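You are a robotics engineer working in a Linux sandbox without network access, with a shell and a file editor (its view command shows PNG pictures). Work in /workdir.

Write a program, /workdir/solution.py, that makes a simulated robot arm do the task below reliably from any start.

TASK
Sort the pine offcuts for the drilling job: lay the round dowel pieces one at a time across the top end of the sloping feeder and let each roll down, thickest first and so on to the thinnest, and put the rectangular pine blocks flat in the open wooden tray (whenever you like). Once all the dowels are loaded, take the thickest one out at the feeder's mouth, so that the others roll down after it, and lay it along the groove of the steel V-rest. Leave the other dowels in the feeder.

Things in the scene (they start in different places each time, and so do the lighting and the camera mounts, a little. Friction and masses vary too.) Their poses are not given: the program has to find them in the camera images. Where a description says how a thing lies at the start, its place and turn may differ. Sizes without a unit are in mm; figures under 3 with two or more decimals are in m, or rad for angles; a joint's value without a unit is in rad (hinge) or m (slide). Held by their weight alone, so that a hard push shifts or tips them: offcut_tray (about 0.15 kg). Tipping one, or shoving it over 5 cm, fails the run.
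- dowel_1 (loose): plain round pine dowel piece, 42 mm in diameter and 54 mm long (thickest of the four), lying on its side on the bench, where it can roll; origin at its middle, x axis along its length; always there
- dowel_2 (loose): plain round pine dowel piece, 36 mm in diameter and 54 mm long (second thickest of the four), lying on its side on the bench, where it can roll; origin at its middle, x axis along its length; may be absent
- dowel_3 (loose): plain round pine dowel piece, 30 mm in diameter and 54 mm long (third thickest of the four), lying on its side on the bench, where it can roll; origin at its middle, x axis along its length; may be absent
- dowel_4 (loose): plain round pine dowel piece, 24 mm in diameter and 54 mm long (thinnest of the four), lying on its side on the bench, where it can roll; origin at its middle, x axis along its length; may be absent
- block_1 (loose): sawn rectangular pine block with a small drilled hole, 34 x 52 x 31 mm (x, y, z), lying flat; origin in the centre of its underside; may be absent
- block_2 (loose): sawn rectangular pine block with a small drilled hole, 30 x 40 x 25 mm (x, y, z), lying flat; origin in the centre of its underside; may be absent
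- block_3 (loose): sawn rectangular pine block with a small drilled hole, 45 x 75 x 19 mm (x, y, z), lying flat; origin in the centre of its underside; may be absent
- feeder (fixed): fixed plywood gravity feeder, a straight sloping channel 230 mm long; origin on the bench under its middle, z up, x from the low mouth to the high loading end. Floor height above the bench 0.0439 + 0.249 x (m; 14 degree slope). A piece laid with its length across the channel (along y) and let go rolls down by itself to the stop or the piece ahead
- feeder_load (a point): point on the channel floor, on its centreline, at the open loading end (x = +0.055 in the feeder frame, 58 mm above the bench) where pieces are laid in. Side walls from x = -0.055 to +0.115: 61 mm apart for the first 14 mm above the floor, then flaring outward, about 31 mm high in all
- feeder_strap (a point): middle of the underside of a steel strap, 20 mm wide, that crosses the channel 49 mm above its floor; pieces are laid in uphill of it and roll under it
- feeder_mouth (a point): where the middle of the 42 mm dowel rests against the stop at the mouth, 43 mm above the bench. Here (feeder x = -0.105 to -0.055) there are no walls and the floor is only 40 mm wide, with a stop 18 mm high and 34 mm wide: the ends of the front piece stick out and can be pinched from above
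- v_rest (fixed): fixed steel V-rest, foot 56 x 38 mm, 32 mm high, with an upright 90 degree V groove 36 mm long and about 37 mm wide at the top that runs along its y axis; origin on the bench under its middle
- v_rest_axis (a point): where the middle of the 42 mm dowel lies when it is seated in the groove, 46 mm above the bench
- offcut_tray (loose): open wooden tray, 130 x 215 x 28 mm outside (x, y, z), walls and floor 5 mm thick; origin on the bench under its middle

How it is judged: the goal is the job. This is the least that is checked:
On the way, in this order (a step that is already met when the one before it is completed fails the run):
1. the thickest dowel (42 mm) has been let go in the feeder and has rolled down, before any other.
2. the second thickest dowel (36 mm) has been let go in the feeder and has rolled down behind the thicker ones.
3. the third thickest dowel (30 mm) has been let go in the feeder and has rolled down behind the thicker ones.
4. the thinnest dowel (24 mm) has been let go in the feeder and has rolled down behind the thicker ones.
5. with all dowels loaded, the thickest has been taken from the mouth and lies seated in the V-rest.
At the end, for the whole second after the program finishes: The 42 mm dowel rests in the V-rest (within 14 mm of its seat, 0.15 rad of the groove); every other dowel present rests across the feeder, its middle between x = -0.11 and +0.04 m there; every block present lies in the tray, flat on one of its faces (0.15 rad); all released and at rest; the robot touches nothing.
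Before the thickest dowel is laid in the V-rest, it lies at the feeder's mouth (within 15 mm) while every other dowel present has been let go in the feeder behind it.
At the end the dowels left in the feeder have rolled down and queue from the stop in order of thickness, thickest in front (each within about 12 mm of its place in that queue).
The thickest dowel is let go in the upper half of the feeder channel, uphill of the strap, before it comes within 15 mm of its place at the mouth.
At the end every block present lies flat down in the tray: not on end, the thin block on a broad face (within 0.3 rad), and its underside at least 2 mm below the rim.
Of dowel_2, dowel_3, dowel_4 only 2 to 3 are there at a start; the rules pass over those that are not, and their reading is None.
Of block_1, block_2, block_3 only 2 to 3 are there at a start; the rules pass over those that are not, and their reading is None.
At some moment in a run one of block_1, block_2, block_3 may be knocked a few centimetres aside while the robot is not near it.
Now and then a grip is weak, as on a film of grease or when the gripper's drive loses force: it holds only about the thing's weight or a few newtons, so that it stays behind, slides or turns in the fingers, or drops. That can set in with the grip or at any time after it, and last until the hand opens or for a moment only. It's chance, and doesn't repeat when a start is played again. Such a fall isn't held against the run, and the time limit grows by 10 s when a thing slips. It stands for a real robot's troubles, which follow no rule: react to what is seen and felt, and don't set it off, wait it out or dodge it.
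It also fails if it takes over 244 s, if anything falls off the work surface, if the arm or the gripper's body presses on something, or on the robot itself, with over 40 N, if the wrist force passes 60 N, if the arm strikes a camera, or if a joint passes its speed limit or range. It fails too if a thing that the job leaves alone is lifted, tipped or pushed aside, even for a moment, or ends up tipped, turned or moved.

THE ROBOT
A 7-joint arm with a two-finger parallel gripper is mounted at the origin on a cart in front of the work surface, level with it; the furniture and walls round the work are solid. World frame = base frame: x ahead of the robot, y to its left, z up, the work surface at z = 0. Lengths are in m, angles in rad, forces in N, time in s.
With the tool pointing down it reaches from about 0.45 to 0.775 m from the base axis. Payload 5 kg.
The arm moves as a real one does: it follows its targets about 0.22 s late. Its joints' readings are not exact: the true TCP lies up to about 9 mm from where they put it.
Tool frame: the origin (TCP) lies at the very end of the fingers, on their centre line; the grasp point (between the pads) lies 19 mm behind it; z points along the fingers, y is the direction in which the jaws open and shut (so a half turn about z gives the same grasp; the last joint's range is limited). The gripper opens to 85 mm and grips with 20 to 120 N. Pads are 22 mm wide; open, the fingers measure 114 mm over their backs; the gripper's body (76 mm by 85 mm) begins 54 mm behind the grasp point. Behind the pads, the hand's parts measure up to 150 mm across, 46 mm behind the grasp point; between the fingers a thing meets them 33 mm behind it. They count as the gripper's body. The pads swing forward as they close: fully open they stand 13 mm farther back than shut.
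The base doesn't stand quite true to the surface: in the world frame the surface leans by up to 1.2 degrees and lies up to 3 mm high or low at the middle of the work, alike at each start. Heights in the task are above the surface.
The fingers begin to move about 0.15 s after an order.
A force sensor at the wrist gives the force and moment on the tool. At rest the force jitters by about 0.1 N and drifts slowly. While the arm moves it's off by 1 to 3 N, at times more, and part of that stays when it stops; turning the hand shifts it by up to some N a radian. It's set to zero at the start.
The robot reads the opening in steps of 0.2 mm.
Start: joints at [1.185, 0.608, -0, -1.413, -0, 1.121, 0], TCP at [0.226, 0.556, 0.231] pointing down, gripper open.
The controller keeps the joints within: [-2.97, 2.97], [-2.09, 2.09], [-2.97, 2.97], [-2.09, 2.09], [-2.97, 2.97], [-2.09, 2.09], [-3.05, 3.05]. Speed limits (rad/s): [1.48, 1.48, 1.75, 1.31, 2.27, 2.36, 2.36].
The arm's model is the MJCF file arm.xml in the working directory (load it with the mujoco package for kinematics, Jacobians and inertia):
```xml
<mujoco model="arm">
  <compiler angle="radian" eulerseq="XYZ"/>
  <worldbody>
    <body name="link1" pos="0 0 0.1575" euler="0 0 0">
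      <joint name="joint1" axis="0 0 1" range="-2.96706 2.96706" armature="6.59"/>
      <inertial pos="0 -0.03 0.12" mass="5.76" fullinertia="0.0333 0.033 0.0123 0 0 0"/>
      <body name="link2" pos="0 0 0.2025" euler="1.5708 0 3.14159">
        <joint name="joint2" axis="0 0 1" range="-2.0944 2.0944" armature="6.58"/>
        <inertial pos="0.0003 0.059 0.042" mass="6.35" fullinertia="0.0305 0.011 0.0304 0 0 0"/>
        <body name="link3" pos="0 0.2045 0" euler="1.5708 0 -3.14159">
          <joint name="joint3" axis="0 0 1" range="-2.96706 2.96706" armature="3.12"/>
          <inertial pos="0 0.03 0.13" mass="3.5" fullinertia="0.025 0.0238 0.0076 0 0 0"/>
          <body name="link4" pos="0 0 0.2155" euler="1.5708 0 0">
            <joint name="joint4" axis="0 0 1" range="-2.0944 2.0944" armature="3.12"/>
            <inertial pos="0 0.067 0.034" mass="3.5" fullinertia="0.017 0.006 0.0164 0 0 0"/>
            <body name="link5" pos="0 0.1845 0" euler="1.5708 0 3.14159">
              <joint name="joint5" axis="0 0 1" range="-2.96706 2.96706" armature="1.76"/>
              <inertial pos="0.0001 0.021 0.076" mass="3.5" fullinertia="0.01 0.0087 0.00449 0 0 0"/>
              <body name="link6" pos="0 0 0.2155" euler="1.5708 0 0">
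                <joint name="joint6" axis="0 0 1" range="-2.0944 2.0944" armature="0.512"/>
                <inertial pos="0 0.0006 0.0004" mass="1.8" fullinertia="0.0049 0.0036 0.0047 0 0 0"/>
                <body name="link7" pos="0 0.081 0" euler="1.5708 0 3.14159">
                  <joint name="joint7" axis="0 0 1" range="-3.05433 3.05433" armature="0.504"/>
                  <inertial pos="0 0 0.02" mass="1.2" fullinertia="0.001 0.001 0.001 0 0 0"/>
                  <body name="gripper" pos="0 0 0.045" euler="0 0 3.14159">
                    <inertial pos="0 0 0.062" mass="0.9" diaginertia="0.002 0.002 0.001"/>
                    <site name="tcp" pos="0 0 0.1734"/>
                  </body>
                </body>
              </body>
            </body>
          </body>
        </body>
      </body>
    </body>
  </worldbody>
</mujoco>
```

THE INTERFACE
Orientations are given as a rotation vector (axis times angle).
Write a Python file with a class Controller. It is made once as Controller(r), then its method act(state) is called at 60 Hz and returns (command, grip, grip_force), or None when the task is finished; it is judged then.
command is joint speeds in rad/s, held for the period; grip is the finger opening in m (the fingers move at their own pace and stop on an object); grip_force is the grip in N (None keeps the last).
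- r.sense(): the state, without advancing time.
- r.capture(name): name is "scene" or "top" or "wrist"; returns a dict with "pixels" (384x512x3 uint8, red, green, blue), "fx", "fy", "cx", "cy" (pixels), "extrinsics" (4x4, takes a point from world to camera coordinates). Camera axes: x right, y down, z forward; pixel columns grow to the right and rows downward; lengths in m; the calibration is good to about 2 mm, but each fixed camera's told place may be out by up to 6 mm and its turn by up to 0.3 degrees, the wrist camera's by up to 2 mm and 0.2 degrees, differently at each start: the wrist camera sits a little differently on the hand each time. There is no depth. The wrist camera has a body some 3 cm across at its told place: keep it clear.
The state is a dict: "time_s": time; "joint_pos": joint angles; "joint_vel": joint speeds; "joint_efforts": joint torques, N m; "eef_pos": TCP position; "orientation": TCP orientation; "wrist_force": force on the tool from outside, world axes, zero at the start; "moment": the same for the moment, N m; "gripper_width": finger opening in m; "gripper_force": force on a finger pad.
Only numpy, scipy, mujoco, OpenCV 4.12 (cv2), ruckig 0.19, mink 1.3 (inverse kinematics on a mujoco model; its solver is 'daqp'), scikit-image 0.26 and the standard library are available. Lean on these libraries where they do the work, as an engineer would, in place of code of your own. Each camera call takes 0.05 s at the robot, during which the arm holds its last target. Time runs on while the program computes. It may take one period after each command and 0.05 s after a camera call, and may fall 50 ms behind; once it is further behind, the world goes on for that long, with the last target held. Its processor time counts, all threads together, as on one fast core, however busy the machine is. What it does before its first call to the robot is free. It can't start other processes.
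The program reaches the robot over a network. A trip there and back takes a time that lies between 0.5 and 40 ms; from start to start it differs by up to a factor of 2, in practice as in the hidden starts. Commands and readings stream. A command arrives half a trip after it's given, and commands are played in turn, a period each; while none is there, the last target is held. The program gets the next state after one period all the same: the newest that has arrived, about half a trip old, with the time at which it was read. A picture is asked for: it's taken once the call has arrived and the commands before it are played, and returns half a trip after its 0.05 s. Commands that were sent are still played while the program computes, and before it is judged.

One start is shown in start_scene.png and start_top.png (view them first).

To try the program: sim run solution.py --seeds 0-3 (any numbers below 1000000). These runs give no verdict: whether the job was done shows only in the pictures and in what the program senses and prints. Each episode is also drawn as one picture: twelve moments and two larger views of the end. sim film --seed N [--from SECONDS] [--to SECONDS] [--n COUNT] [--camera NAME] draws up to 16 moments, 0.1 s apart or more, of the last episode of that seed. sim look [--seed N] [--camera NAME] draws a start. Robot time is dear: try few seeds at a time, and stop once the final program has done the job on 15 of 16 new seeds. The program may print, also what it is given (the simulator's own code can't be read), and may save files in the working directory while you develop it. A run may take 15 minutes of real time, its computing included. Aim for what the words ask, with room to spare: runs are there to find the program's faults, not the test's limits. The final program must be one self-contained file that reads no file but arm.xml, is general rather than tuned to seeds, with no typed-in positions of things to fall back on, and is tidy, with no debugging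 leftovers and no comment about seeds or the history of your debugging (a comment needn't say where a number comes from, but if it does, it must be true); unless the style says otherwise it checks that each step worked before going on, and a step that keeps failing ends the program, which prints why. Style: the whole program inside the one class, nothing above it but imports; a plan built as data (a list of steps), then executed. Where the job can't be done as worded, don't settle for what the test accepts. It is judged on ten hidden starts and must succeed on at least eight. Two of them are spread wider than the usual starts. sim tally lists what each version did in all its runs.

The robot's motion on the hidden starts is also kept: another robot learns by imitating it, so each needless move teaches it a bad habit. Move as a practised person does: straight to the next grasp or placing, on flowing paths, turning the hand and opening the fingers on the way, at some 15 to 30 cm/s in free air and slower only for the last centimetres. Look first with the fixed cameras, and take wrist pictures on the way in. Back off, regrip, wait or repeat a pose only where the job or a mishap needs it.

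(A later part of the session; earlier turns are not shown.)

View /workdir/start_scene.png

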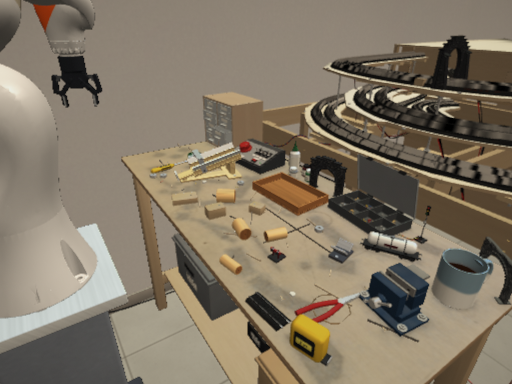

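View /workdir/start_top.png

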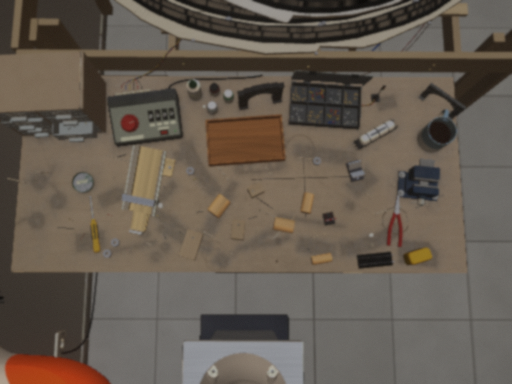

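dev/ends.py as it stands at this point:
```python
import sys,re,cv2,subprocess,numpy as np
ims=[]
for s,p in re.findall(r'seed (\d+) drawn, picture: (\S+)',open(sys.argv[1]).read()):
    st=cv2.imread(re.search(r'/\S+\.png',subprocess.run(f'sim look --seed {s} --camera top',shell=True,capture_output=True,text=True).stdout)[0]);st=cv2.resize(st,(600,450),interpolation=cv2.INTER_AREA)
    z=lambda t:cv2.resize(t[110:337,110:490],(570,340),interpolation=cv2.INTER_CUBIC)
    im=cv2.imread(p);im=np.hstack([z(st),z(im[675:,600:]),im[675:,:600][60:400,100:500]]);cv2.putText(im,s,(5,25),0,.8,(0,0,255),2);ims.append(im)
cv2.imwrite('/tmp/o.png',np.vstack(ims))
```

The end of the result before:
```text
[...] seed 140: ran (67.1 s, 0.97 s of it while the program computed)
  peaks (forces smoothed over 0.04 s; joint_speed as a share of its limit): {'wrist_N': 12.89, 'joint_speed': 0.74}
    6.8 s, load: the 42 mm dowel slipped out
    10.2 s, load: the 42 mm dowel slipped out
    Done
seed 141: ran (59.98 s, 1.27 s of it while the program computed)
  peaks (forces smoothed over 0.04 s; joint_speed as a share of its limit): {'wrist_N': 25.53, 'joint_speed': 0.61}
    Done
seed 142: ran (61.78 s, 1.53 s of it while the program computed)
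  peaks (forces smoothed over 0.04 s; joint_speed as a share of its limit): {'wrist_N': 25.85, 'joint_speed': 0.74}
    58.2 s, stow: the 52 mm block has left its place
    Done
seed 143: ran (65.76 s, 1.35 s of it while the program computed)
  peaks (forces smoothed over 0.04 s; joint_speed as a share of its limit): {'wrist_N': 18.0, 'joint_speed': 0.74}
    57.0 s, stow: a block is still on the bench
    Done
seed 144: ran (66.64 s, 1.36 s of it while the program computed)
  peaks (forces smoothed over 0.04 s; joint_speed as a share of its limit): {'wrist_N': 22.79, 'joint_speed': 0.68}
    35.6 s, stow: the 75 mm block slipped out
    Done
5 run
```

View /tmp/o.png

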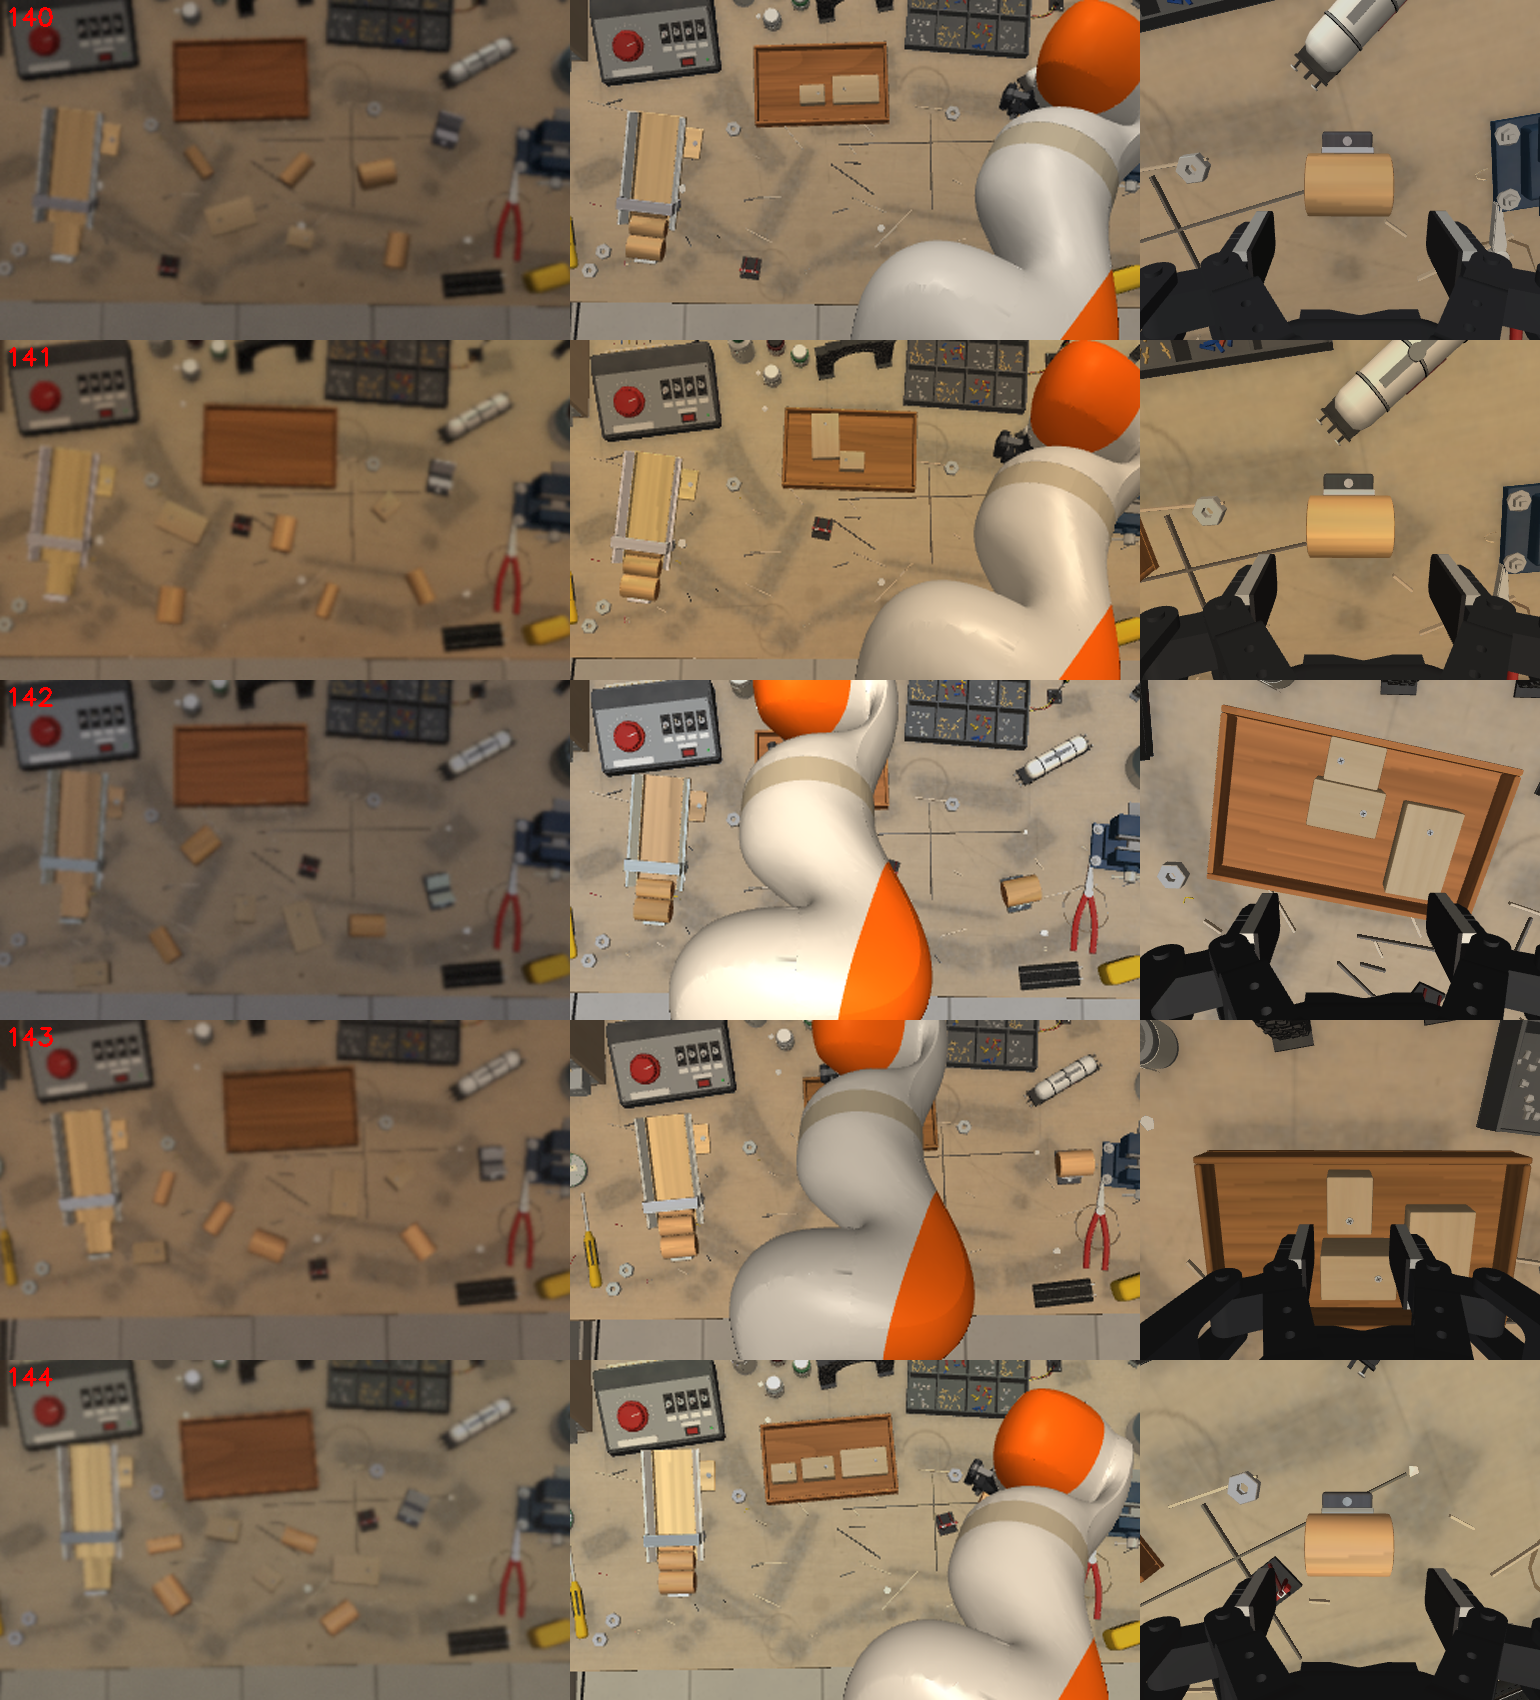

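```bash
cd /workdir && md5sum solution.py; sim run solution.py --seeds 145-150 2>&1 | tee /tmp/f5.txt | grep -vE "drawn|printed"; python dev/ends.py /tmp/f5.txt
```

View /tmp/o.png

```text
6d831b5cbf0e60b35ffdd59efa2f034f  solution.py
seed 145: ran (69.96 s, 1.32 s of it while the program computed)
  peaks (forces smoothed over 0.04 s; joint_speed as a share of its limit): {'wrist_N': 22.48, 'joint_speed': 0.68}
    26.9 s, load: the 24 mm dowel slipped out
    30.2 s, load: the 24 mm dowel slipped out
    Done
seed 146: ran (65.65 s, 0.72 s of it while the program computed)
  peaks (forces smoothed over 0.04 s; joint_speed as a share of its limit): {'wrist_N': 25.3, 'joint_speed': 0.74}
    Done
seed 147: ran (57.77 s, 1.56 s of it while the program computed)
  peaks (forces smoothed over 0.04 s; joint_speed as a share of its limit): {'wrist_N': 19.1, 'joint_speed': 0.74}
    30.6 s, stow: the 75 mm block slipped out
    54.4 s, stow: the 40 mm block has left its place
    Done
seed 148: ran (66.94 s, 1.23 s of it while the program computed)
  peaks (forces smoothed over 0.04 s; joint_speed as a share of its limit): {'wrist_N': 22.14, 'joint_speed': 0.74}
    7.3 s, load: the 42 mm dowel slipped out
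    19.2 s, load: the 36 mm dowel slipped out
    Done
seed 149: ran (53.29 s, 1.58 s of it while the program computed)
  peaks (forces smoothed over 0.04 s; joint_speed as a share of its limit): {'wrist_N': 20.95, 'joint_speed': 0.73}
    Done
seed 150: ran (65.28 s, 0.53 s of it while the program computed)
  peaks (forces smoothed over 0.04 s; joint_speed as a share of its limit): {'wrist_N': 25.8, 'joint_speed': 0.74}
    Done
6 run
```

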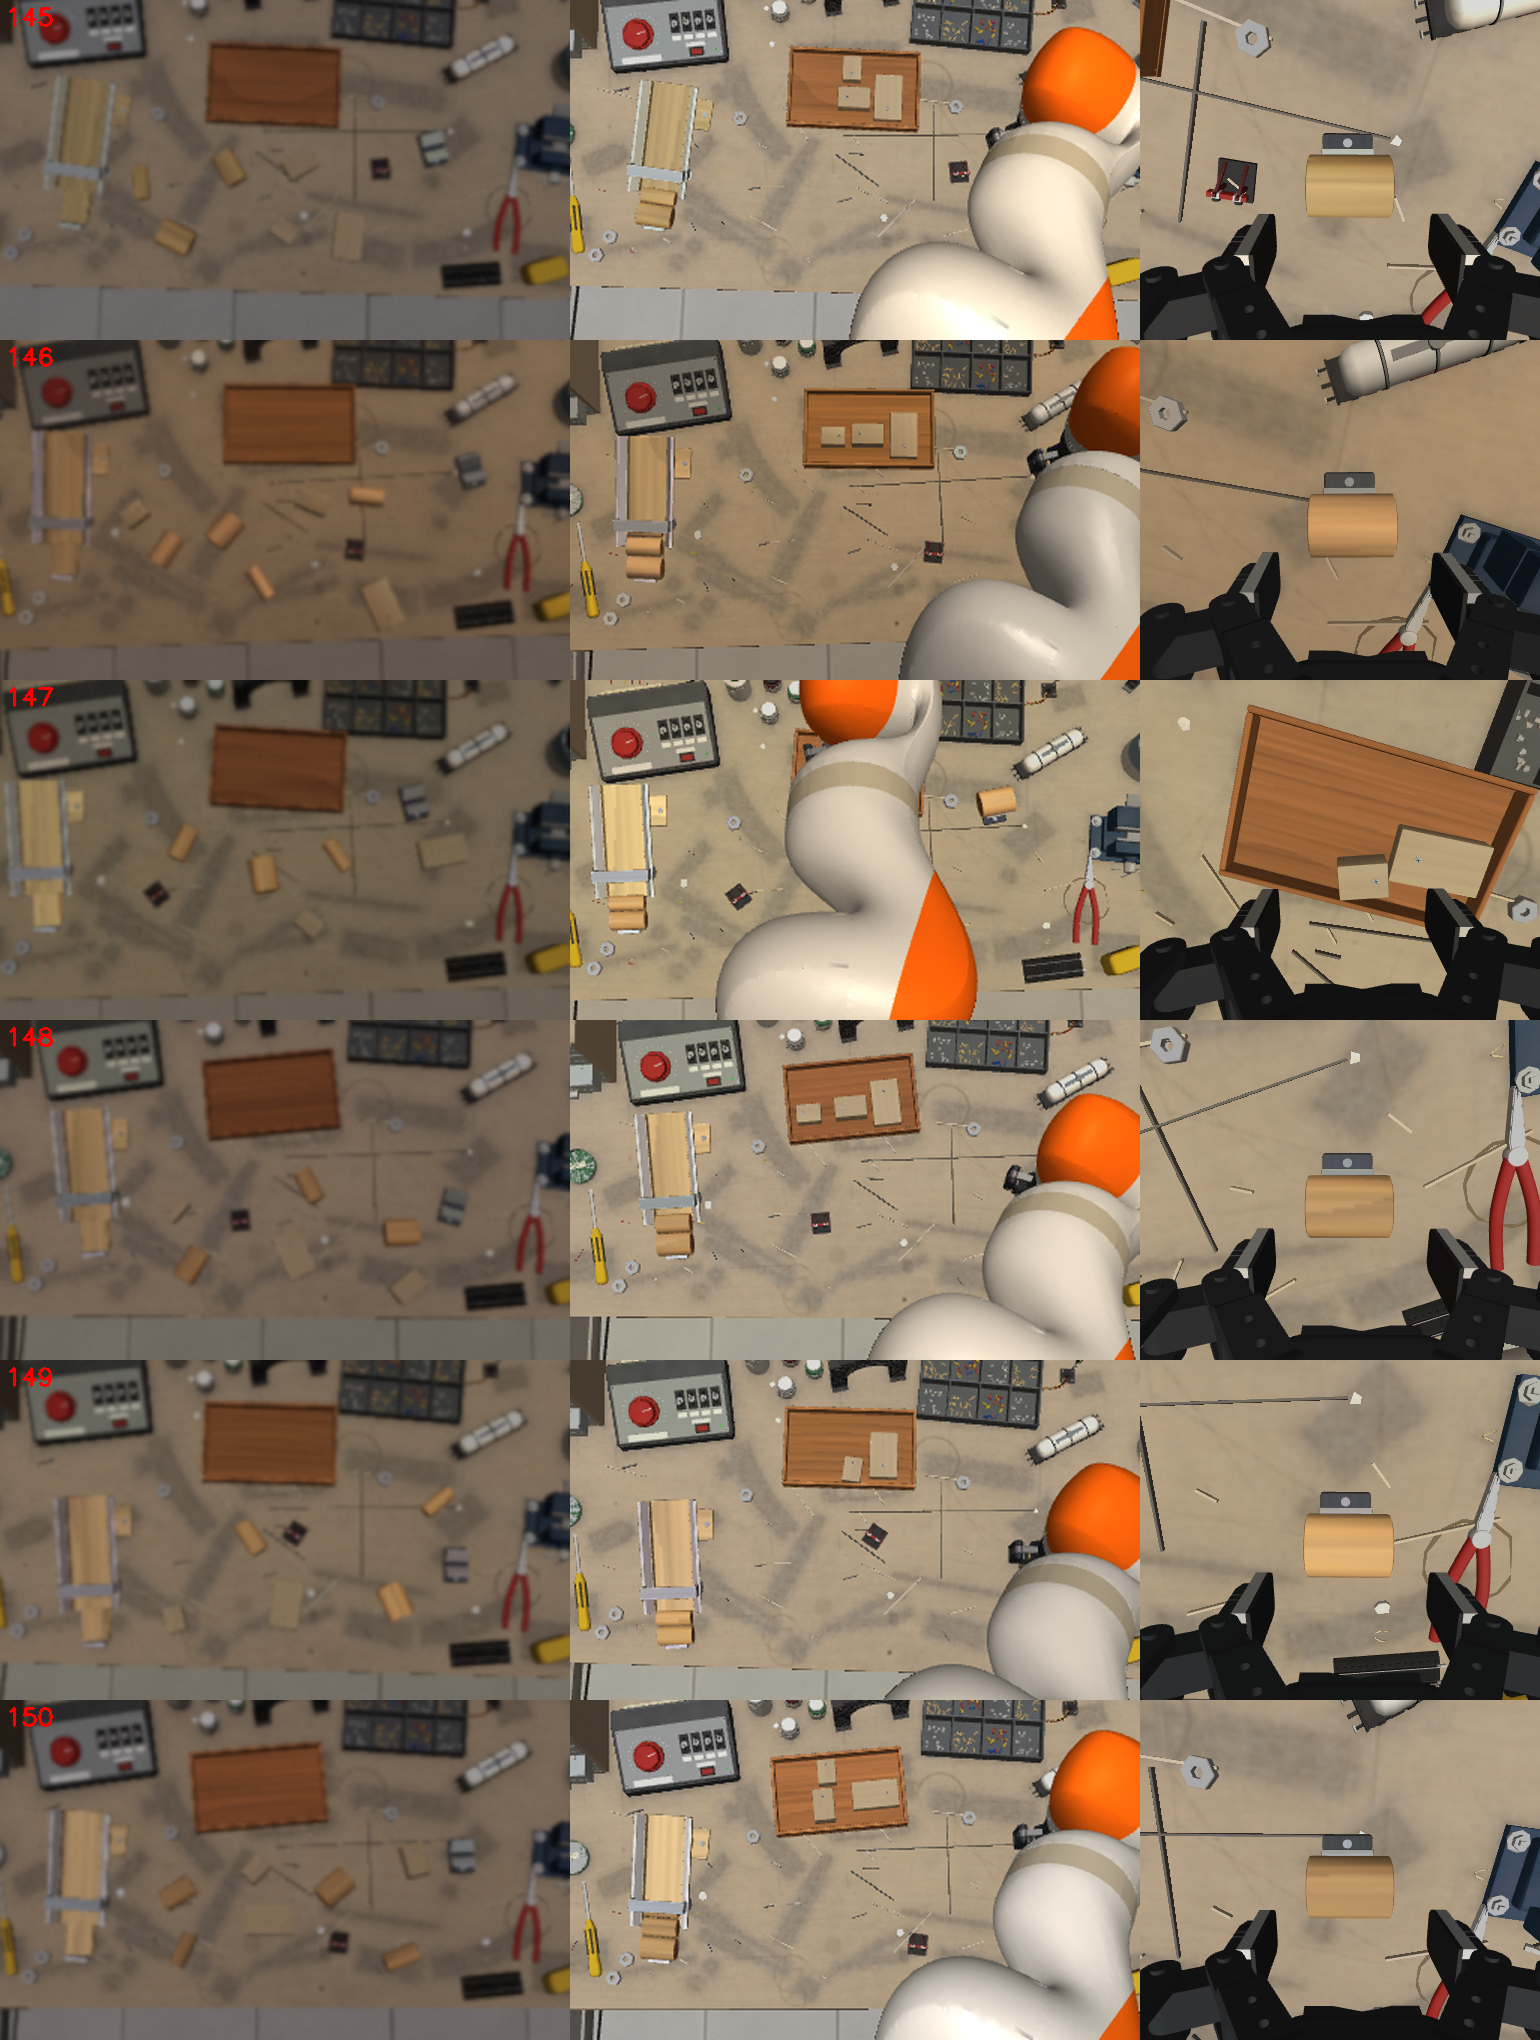

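```bash
cd /workdir && for a in "140 5.9 7.0" "140 9.3 10.4" "145 26.0 27.1" "145 29.3 30.4" "144 34.7 35.8" "147 29.7 30.8"; do set -- $a; sim film --seed $1 --from $2 --to $3 --n 4 --camera wrist; done | tee /tmp/fl.txt; python - <<'E'
import cv2,numpy as np,re
I=[cv2.imread(p) for p in re.findall(r'/\S+png',open('/tmp/fl.txt').read())];print([i.shape for i in I])
cv2.imwrite('/tmp/o.png',np.vstack([cv2.resize(i,(1400,int(1400*i.shape[0]/i.shape[1]))) for i in I]))
E
```

View /tmp/o.png

```text
picture: /workdir/pics/part_4_140.png
picture: /workdir/pics/part_5_140.png
picture: /workdir/pics/part_6_145.png
picture: /workdir/pics/part_7_145.png
picture: /workdir/pics/part_8_144.png
picture: /workdir/pics/part_9_147.png
[(900, 1200, 3), (900, 1200, 3), (900, 1200, 3), (900, 1200, 3), (900, 1200, 3), (900, 1200, 3)]
```

```text
read_image /tmp/o.png failed: ret.returncode=1, ret.stderr=b'convert: the picture is 1400x6300 pixels; each side may be at most 4096\n'
```

```bash
cd /workdir; md5sum solution.py; ls -la pics/part_*; cat /tmp/f*.txt | grep -iE "seed|slip|lost|fell" | tail -60
```

View /workdir/pics/part_8_144.png

View /workdir/pics/part_4_140.png

```text
6d831b5cbf0e60b35ffdd59efa2f034f  solution.py
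-rw-r--r-- 1 agent agent 666511 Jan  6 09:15 pics/part_0_3.png
-rw-r--r-- 1 agent agent 954584 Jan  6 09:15 pics/part_1_2.png
-rw-r--r-- 1 agent agent 401912 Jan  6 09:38 pics/part_2_12.png
-rw-r--r-- 1 agent agent 782309 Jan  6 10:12 pics/part_3_111.png
-rw-r--r-- 1 agent agent 586887 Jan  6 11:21 pics/part_4_140.png
-rw-r--r-- 1 agent agent 584204 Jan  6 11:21 pics/part_5_140.png
-rw-r--r-- 1 agent agent 606972 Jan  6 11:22 pics/part_6_145.png
-rw-r--r-- 1 agent agent 602569 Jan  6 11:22 pics/part_7_145.png
-rw-r--r-- 1 agent agent 484186 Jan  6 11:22 pics/part_8_144.png
-rw-r--r-- 1 agent agent 536426 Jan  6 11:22 pics/part_9_147.png
seed 110 drawn, picture: /workdir/pics/film_76_110.png
seed 111 drawn, picture: /workdir/pics/film_76_111.png
seed 112 drawn, picture: /workdir/pics/film_76_112.png
seed 113 drawn, picture: /workdir/pics/film_76_113.png
seed 114 drawn, picture: /workdir/pics/film_76_114.png
seed 115 drawn, picture: /workdir/pics/film_76_115.png
seed 120: ran (54.71 s, 1.4 s of it while the program computed)
    5.9 s, load: the 42 mm dowel slipped out
seed 121: ran (51.96 s, 1.2 s of it while the program computed)
seed 122: ran (59.39 s, 1.0 s of it while the program computed)
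seed 123: ran (50.83 s, 1.15 s of it while the program computed)
seed 124: ran (53.79 s, 1.12 s of it while the program computed)
    6.7 s, load: the 42 mm dowel slipped out
seed 125: ran (60.09 s, 0.85 s of it while the program computed)
seed 120 drawn, picture: /workdir/pics/film_83_120.png
seed 121 drawn, picture: /workdir/pics/film_83_121.png
seed 122 drawn, picture: /workdir/pics/film_83_122.png
seed 123 drawn, picture: /workdir/pics/film_83_123.png
seed 124 drawn, picture: /workdir/pics/film_83_124.png
seed 125 drawn, picture: /workdir/pics/film_83_125.png
seed 130: ran (69.25 s, 0.87 s of it while the program computed)
seed 131: ran (54.19 s, 1.07 s of it while the program computed)
seed 132: ran (36.12 s, 5.5 s of it while the program computed)
seed 133: ran (57.56 s, 0.84 s of it while the program computed)
seed 134: ran (66.03 s, 0.81 s of it while the program computed)
seed 130 drawn, picture: /workdir/pics/film_89_130.png
seed 131 drawn, picture: /workdir/pics/film_89_131.png
seed 132 drawn, picture: /workdir/pics/film_89_132.png
seed 133 drawn, picture: /workdir/pics/film_89_133.png
seed 134 drawn, picture: /workdir/pics/film_89_134.png
seed 140: ran (67.1 s, 0.97 s of it while the program computed)
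    6.8 s, load: the 42 mm dowel slipped out
    10.2 s, load: the 42 mm dowel slipped out
seed 141: ran (59.98 s, 1.27 s of it while the program computed)
seed 142: ran (61.78 s, 1.53 s of it while the program computed)
seed 143: ran (65.76 s, 1.35 s of it while the program computed)
seed 144: ran (66.64 s, 1.36 s of it while the program computed)
    35.6 s, stow: the 75 mm block slipped out
seed 140 drawn, picture: /workdir/pics/film_125_140.png
seed 141 drawn, picture: /workdir/pics/film_125_141.png
seed 142 drawn, picture: /workdir/pics/film_125_142.png
seed 143 drawn, picture: /workdir/pics/film_125_143.png
seed 144 drawn, picture: /workdir/pics/film_125_144.png
seed 145: ran (69.96 s, 1.32 s of it while the program computed)
    26.9 s, load: the 24 mm dowel slipped out
    30.2 s, load: the 24 mm dowel slipped out
seed 146: ran (65.65 s, 0.72 s of it while the program computed)
seed 147: ran (57.77 s, 1.56 s of it while the program computed)
    30.6 s, stow: the 75 mm block slipped out
seed 148: ran (66.94 s, 1.23 s of it while the program computed)
    7.3 s, load: the 42 mm dowel slipped out
    19.2 s, load: the 36 mm dowel slipped out
seed 149: ran (53.29 s, 1.58 s of it while the program computed)
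seed 150: ran (65.28 s, 0.53 s of it while the program computed)
seed 145 drawn, picture: /workdir/pics/film_131_145.png
seed 146 drawn, picture: /workdir/pics/film_131_146.png
seed 147 drawn, picture: /workdir/pics/film_131_147.png
seed 148 drawn, picture: /workdir/pics/film_131_148.png
seed 149 drawn, picture: /workdir/pics/film_131_149.png
seed 150 drawn, picture: /workdir/pics/film_131_150.png
```

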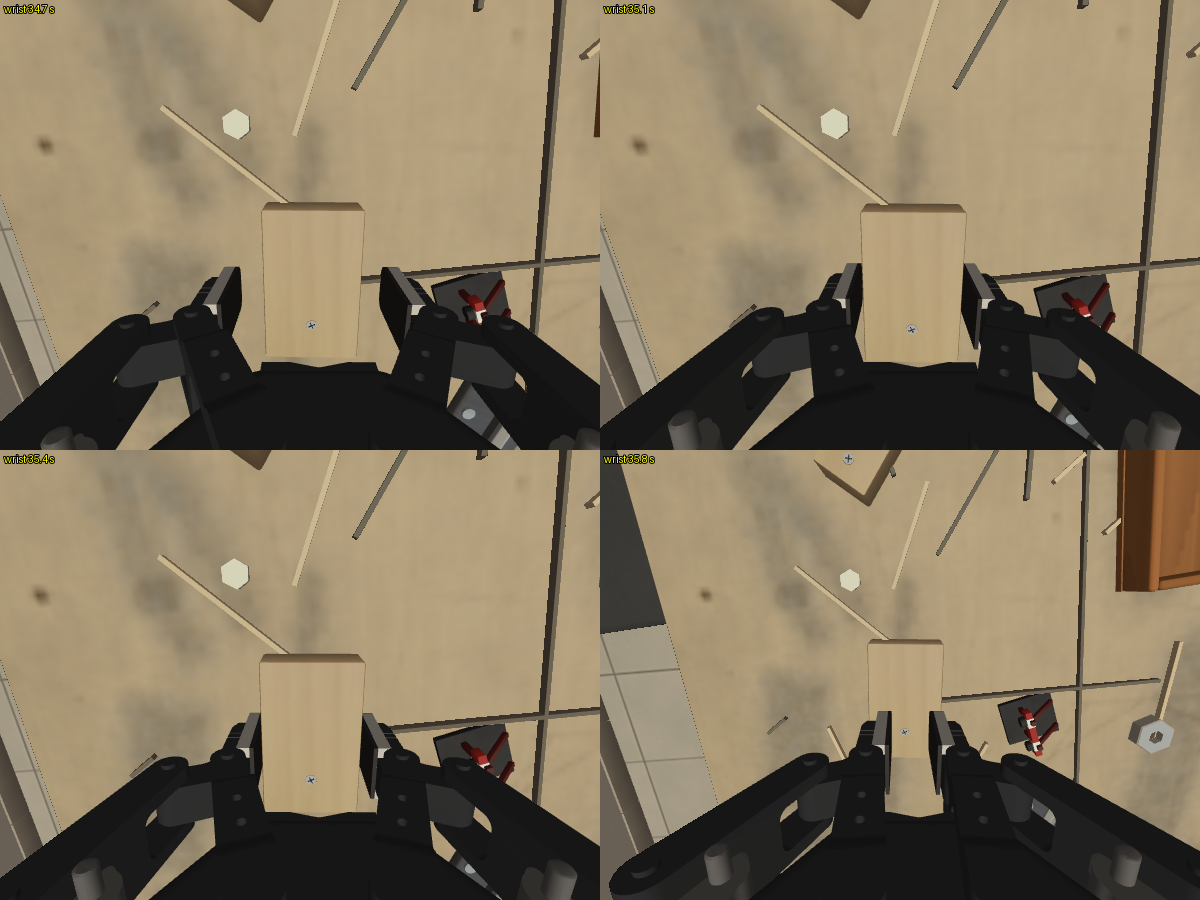

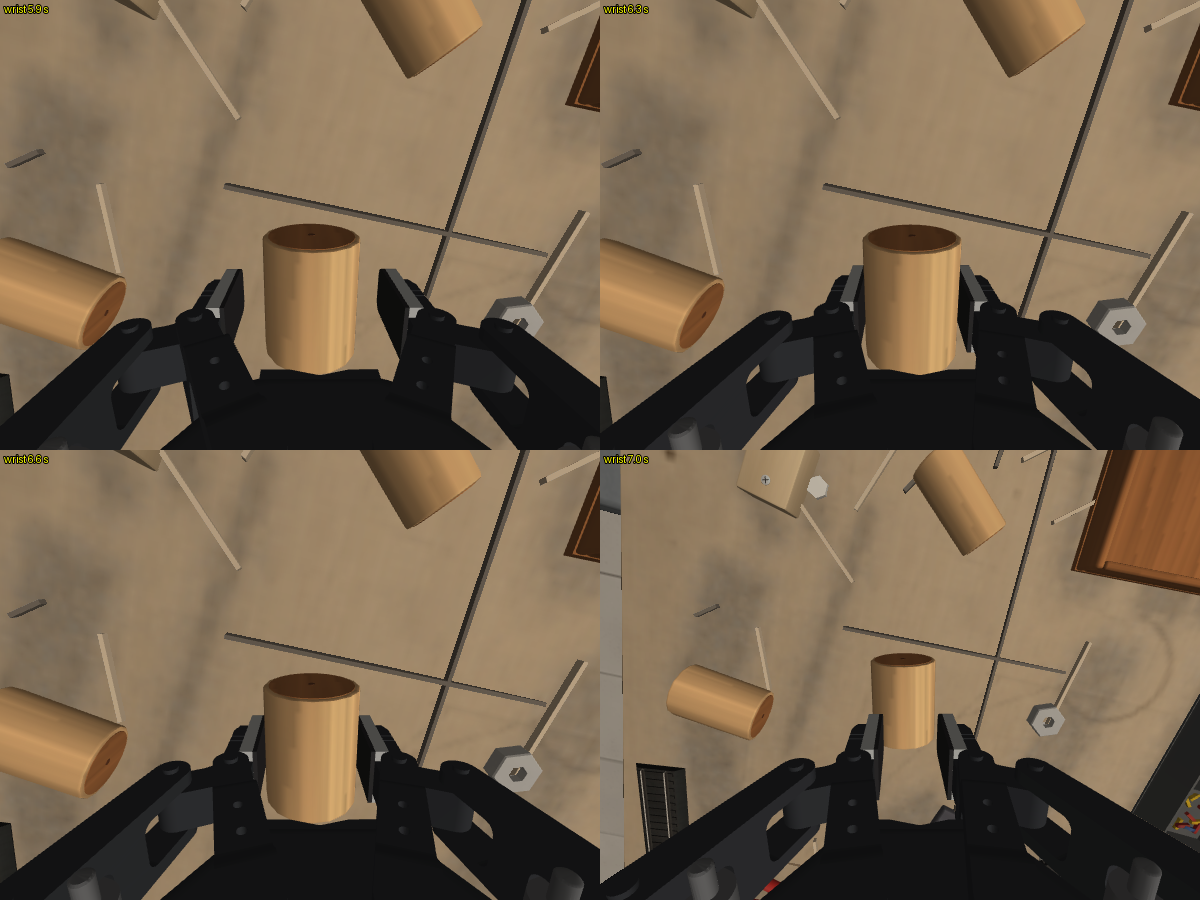

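View /workdir/pics/part_5_140.png

View /workdir/pics/part_7_145.png

```bash
cd /workdir; grep -nE "FORCE|GRIP|TIP" solution.py | head -40; sed -n 1,140p solution.py
```

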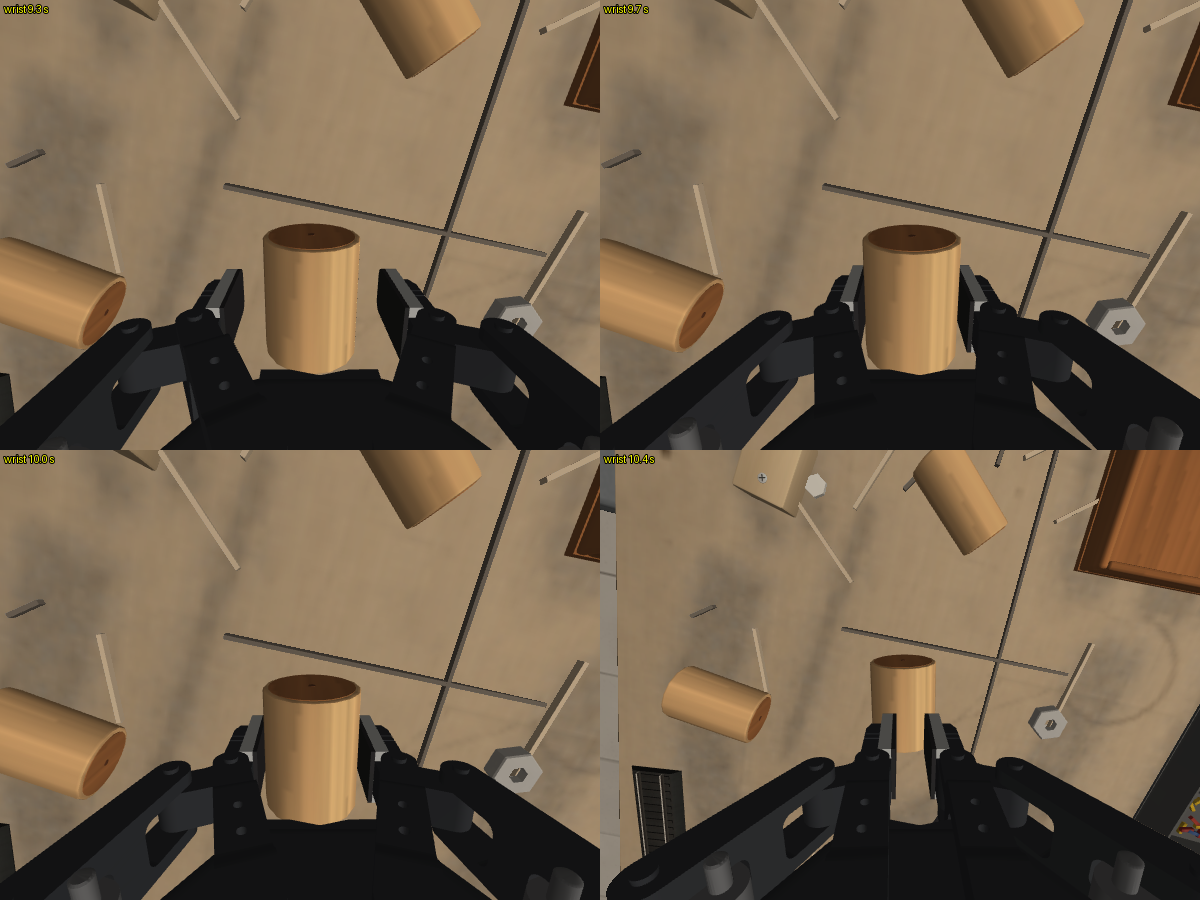

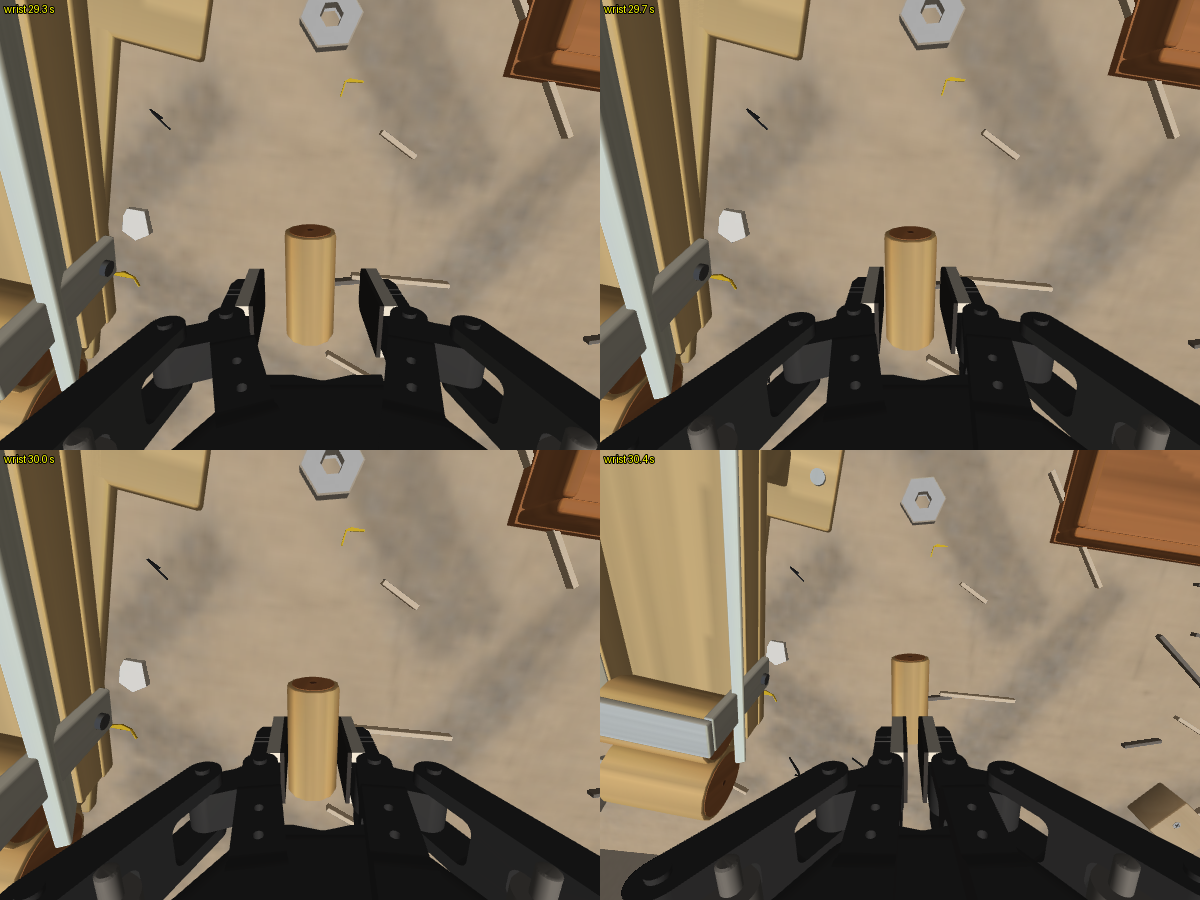

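```text
45:    GRIP_FORCE = 22.0
84:        return self.joint_speeds(), self.grip, self.GRIP_FORCE
import functools
import itertools
import time
from collections import deque
from types import SimpleNamespace

import cv2
import mink
import mujoco
import numpy as np
import ruckig
from scipy.optimize import linear_sum_assignment
from scipy.signal import fftconvolve
from scipy.spatial.transform import Rotation
from skimage.feature import peak_local_max


class Controller:
    """Loads the dowels into the feeder, stows the blocks and seats the thickest dowel.

    The fixed cameras find the things and a plan is drawn up as a list of steps. Each step is a
    generator that is resumed once per control period: it aims the hand, refines poses by fitting
    edge models to wrist pictures taken on the way in, and raises RuntimeError on a mishap.

    A hand pose is [x, y, z, yaw, roll, pitch] of the TCP; all angles zero is pointing down with the
    camera on the +x side. A thing has a 4x4 pose T; pieces have their origin at their middle.
    """

    class Thing(SimpleNamespace):
        __eq__, __ne__ = object.__eq__, object.__ne__

    DT = 1 / 60
    DOWEL_DIAMETERS = (0.042, 0.036, 0.030, 0.024)
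    DOWEL_LENGTH = 0.054
    BLOCK_SIZES = ((0.034, 0.052, 0.031), (0.030, 0.040, 0.025), (0.045, 0.075, 0.019))
    TRAY_SIZE, TRAY_WALL = (0.130, 0.215, 0.028), 0.005
    SEAT_HEIGHT = 0.046
    SLOPE = np.arctan(0.249)
    STOP_AT, LOAD_AT = -0.1088, 0.068       # along the channel floor, from its middle
    MAP_CORNER, MAP_CELL, MAP_SHAPE = (0.2, -0.7), 0.002, (350, 700)
    CLUTTER_HEIGHT = 0.04
    DOWN = np.diag([1.0, -1.0, -1.0, 1.0])
    JOINT_SPEEDS = np.array([1.48, 1.48, 1.75, 1.31, 2.27, 2.36, 2.36])
    CRUISE = 0.28
    GRIP_FORCE = 22.0
    MAX_TILT = 0.9
    ATTEMPTS = 8

    def __init__(self, r):
        cv2.setNumThreads(1)
        self.model = mujoco.MjModel.from_xml_path("arm.xml")
        self.data = mujoco.MjData(self.model)
        self.arm = mink.Configuration(self.model)
        self.reach_task = mink.FrameTask("tcp", "site", position_cost=1.0, orientation_cost=0.5)
        self.elbow_task = mink.PostureTask(self.model, [0, 0, 0.02, 0, 0, 0, 0])
        self.elbow_task.set_target(np.zeros(7))
        self.limits = [mink.ConfigurationLimit(self.model, min_distance_from_limits=0.03)]
        self.profile = ruckig.Ruckig(6, self.DT)
        self.path, self.next_point = ruckig.InputParameter(6), ruckig.OutputParameter(6)
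        self.path.max_acceleration = [1.0, 1.0, 1.2, 5.0, 2.5, 2.5]
        self.path.max_jerk = [8.0, 8.0, 10.0, 40.0, 20.0, 20.0]

        self.robot = r
        self.state = r.sense()
        self.mount = np.linalg.inv(r.capture("wrist")["extrinsics"] @ self.hand())
        self.arm.update(self.state["joint_pos"])
        self.halt(self.hand())
        self.grip = 0.085
        self.pad_centre = 0.0
        self.forces = deque(maxlen=20)
        self.things, self.dowels, self.blocks, self.queue, self.plan = [], [], [], [], []
        self.tray = self.feeder = self.rest = self.room = self.room_corner = None
        self.held = self.in_hand = self.held_width = self.check = None
        self.camera_shift = {"top": np.zeros(3), "scene": np.zeros(3)}
        self.bench_height, self.wrist_bench, self.dowel_tint = 0.0, None, None
        self.resumed = time.process_time()
        self.job = self.run()

    def act(self, state):
        self.state, self.resumed = state, time.process_time()
        self.forces.append(state["wrist_force"])
        if next(self.job, "finished") == "finished":
            return None
        return self.joint_speeds(), self.grip, self.GRIP_FORCE

    # ---------------------------------------------------------------- the plan

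    @staticmethod
    def step(action, piece=None):
        return SimpleNamespace(action=action, piece=piece, done=False, failures=0)

    def make_plan(self):
        """Dowels by thickness, then the blocks from large to small, then the V-rest."""
        blocks = sorted(self.blocks, key=lambda b: -b.radius)
        return ([self.step(self.load, dowel) for dowel in self.dowels]
                + [self.step(self.stow, block) for block in blocks]
                + [self.step(self.seat, self.dowels[0]), self.step(self.inspect)])

    def run(self):
        """Survey, plan, and work on the first open step until none is left."""
        try:
            yield from self.survey()
        except RuntimeError as mishap:
            print(f"Stopped: {mishap}")
            return
        self.plan = self.make_plan()
        while step := next((s for s in self.plan if not s.done), None):
            try:
                for _ in step.action(step.piece):
                    yield
                    yield from self.supervise()
                step.done = True
            except RuntimeError as mishap:
                step = next(s for s in self.plan if not s.done)
                step.failures += 1
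                print(f"{self.state['time_s']:.1f} s, {step.action.__name__}: {mishap}")
                if step.failures >= self.ATTEMPTS:
                    print("Stopped: this step keeps failing")
                    break
                self.brake()
        else:
            print("Done")
        yield from self.until(lambda: not self.moving())

    def supervise(self):
        """Watch the grip, and check the last placing once it is due, while the hand moves on."""
        slack = 0.005 if self.state["gripper_force"] > 0.1 else 0.0015
        if self.held is not None and self.state["gripper_width"] < self.held_width - slack:
            piece = self.let_go(0.008)
            piece.lost = True
            raise RuntimeError(f"the {piece.name} slipped out")
        if self.check and self.state["time_s"] >= self.check.due:
            check, self.check = self.check, None
            if not (yield from check.test(check.piece)):
                check.piece.lost, check.step.done = True, False
                raise RuntimeError(f"the {check.piece.name} is not in its place")

    def check_later(self, test, piece, delay):
        step = next(s for s in self.plan if not s.done)
        self.check = SimpleNamespace(test=test, piece=piece, step=step, due=self.state["time_s"] + delay)
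```

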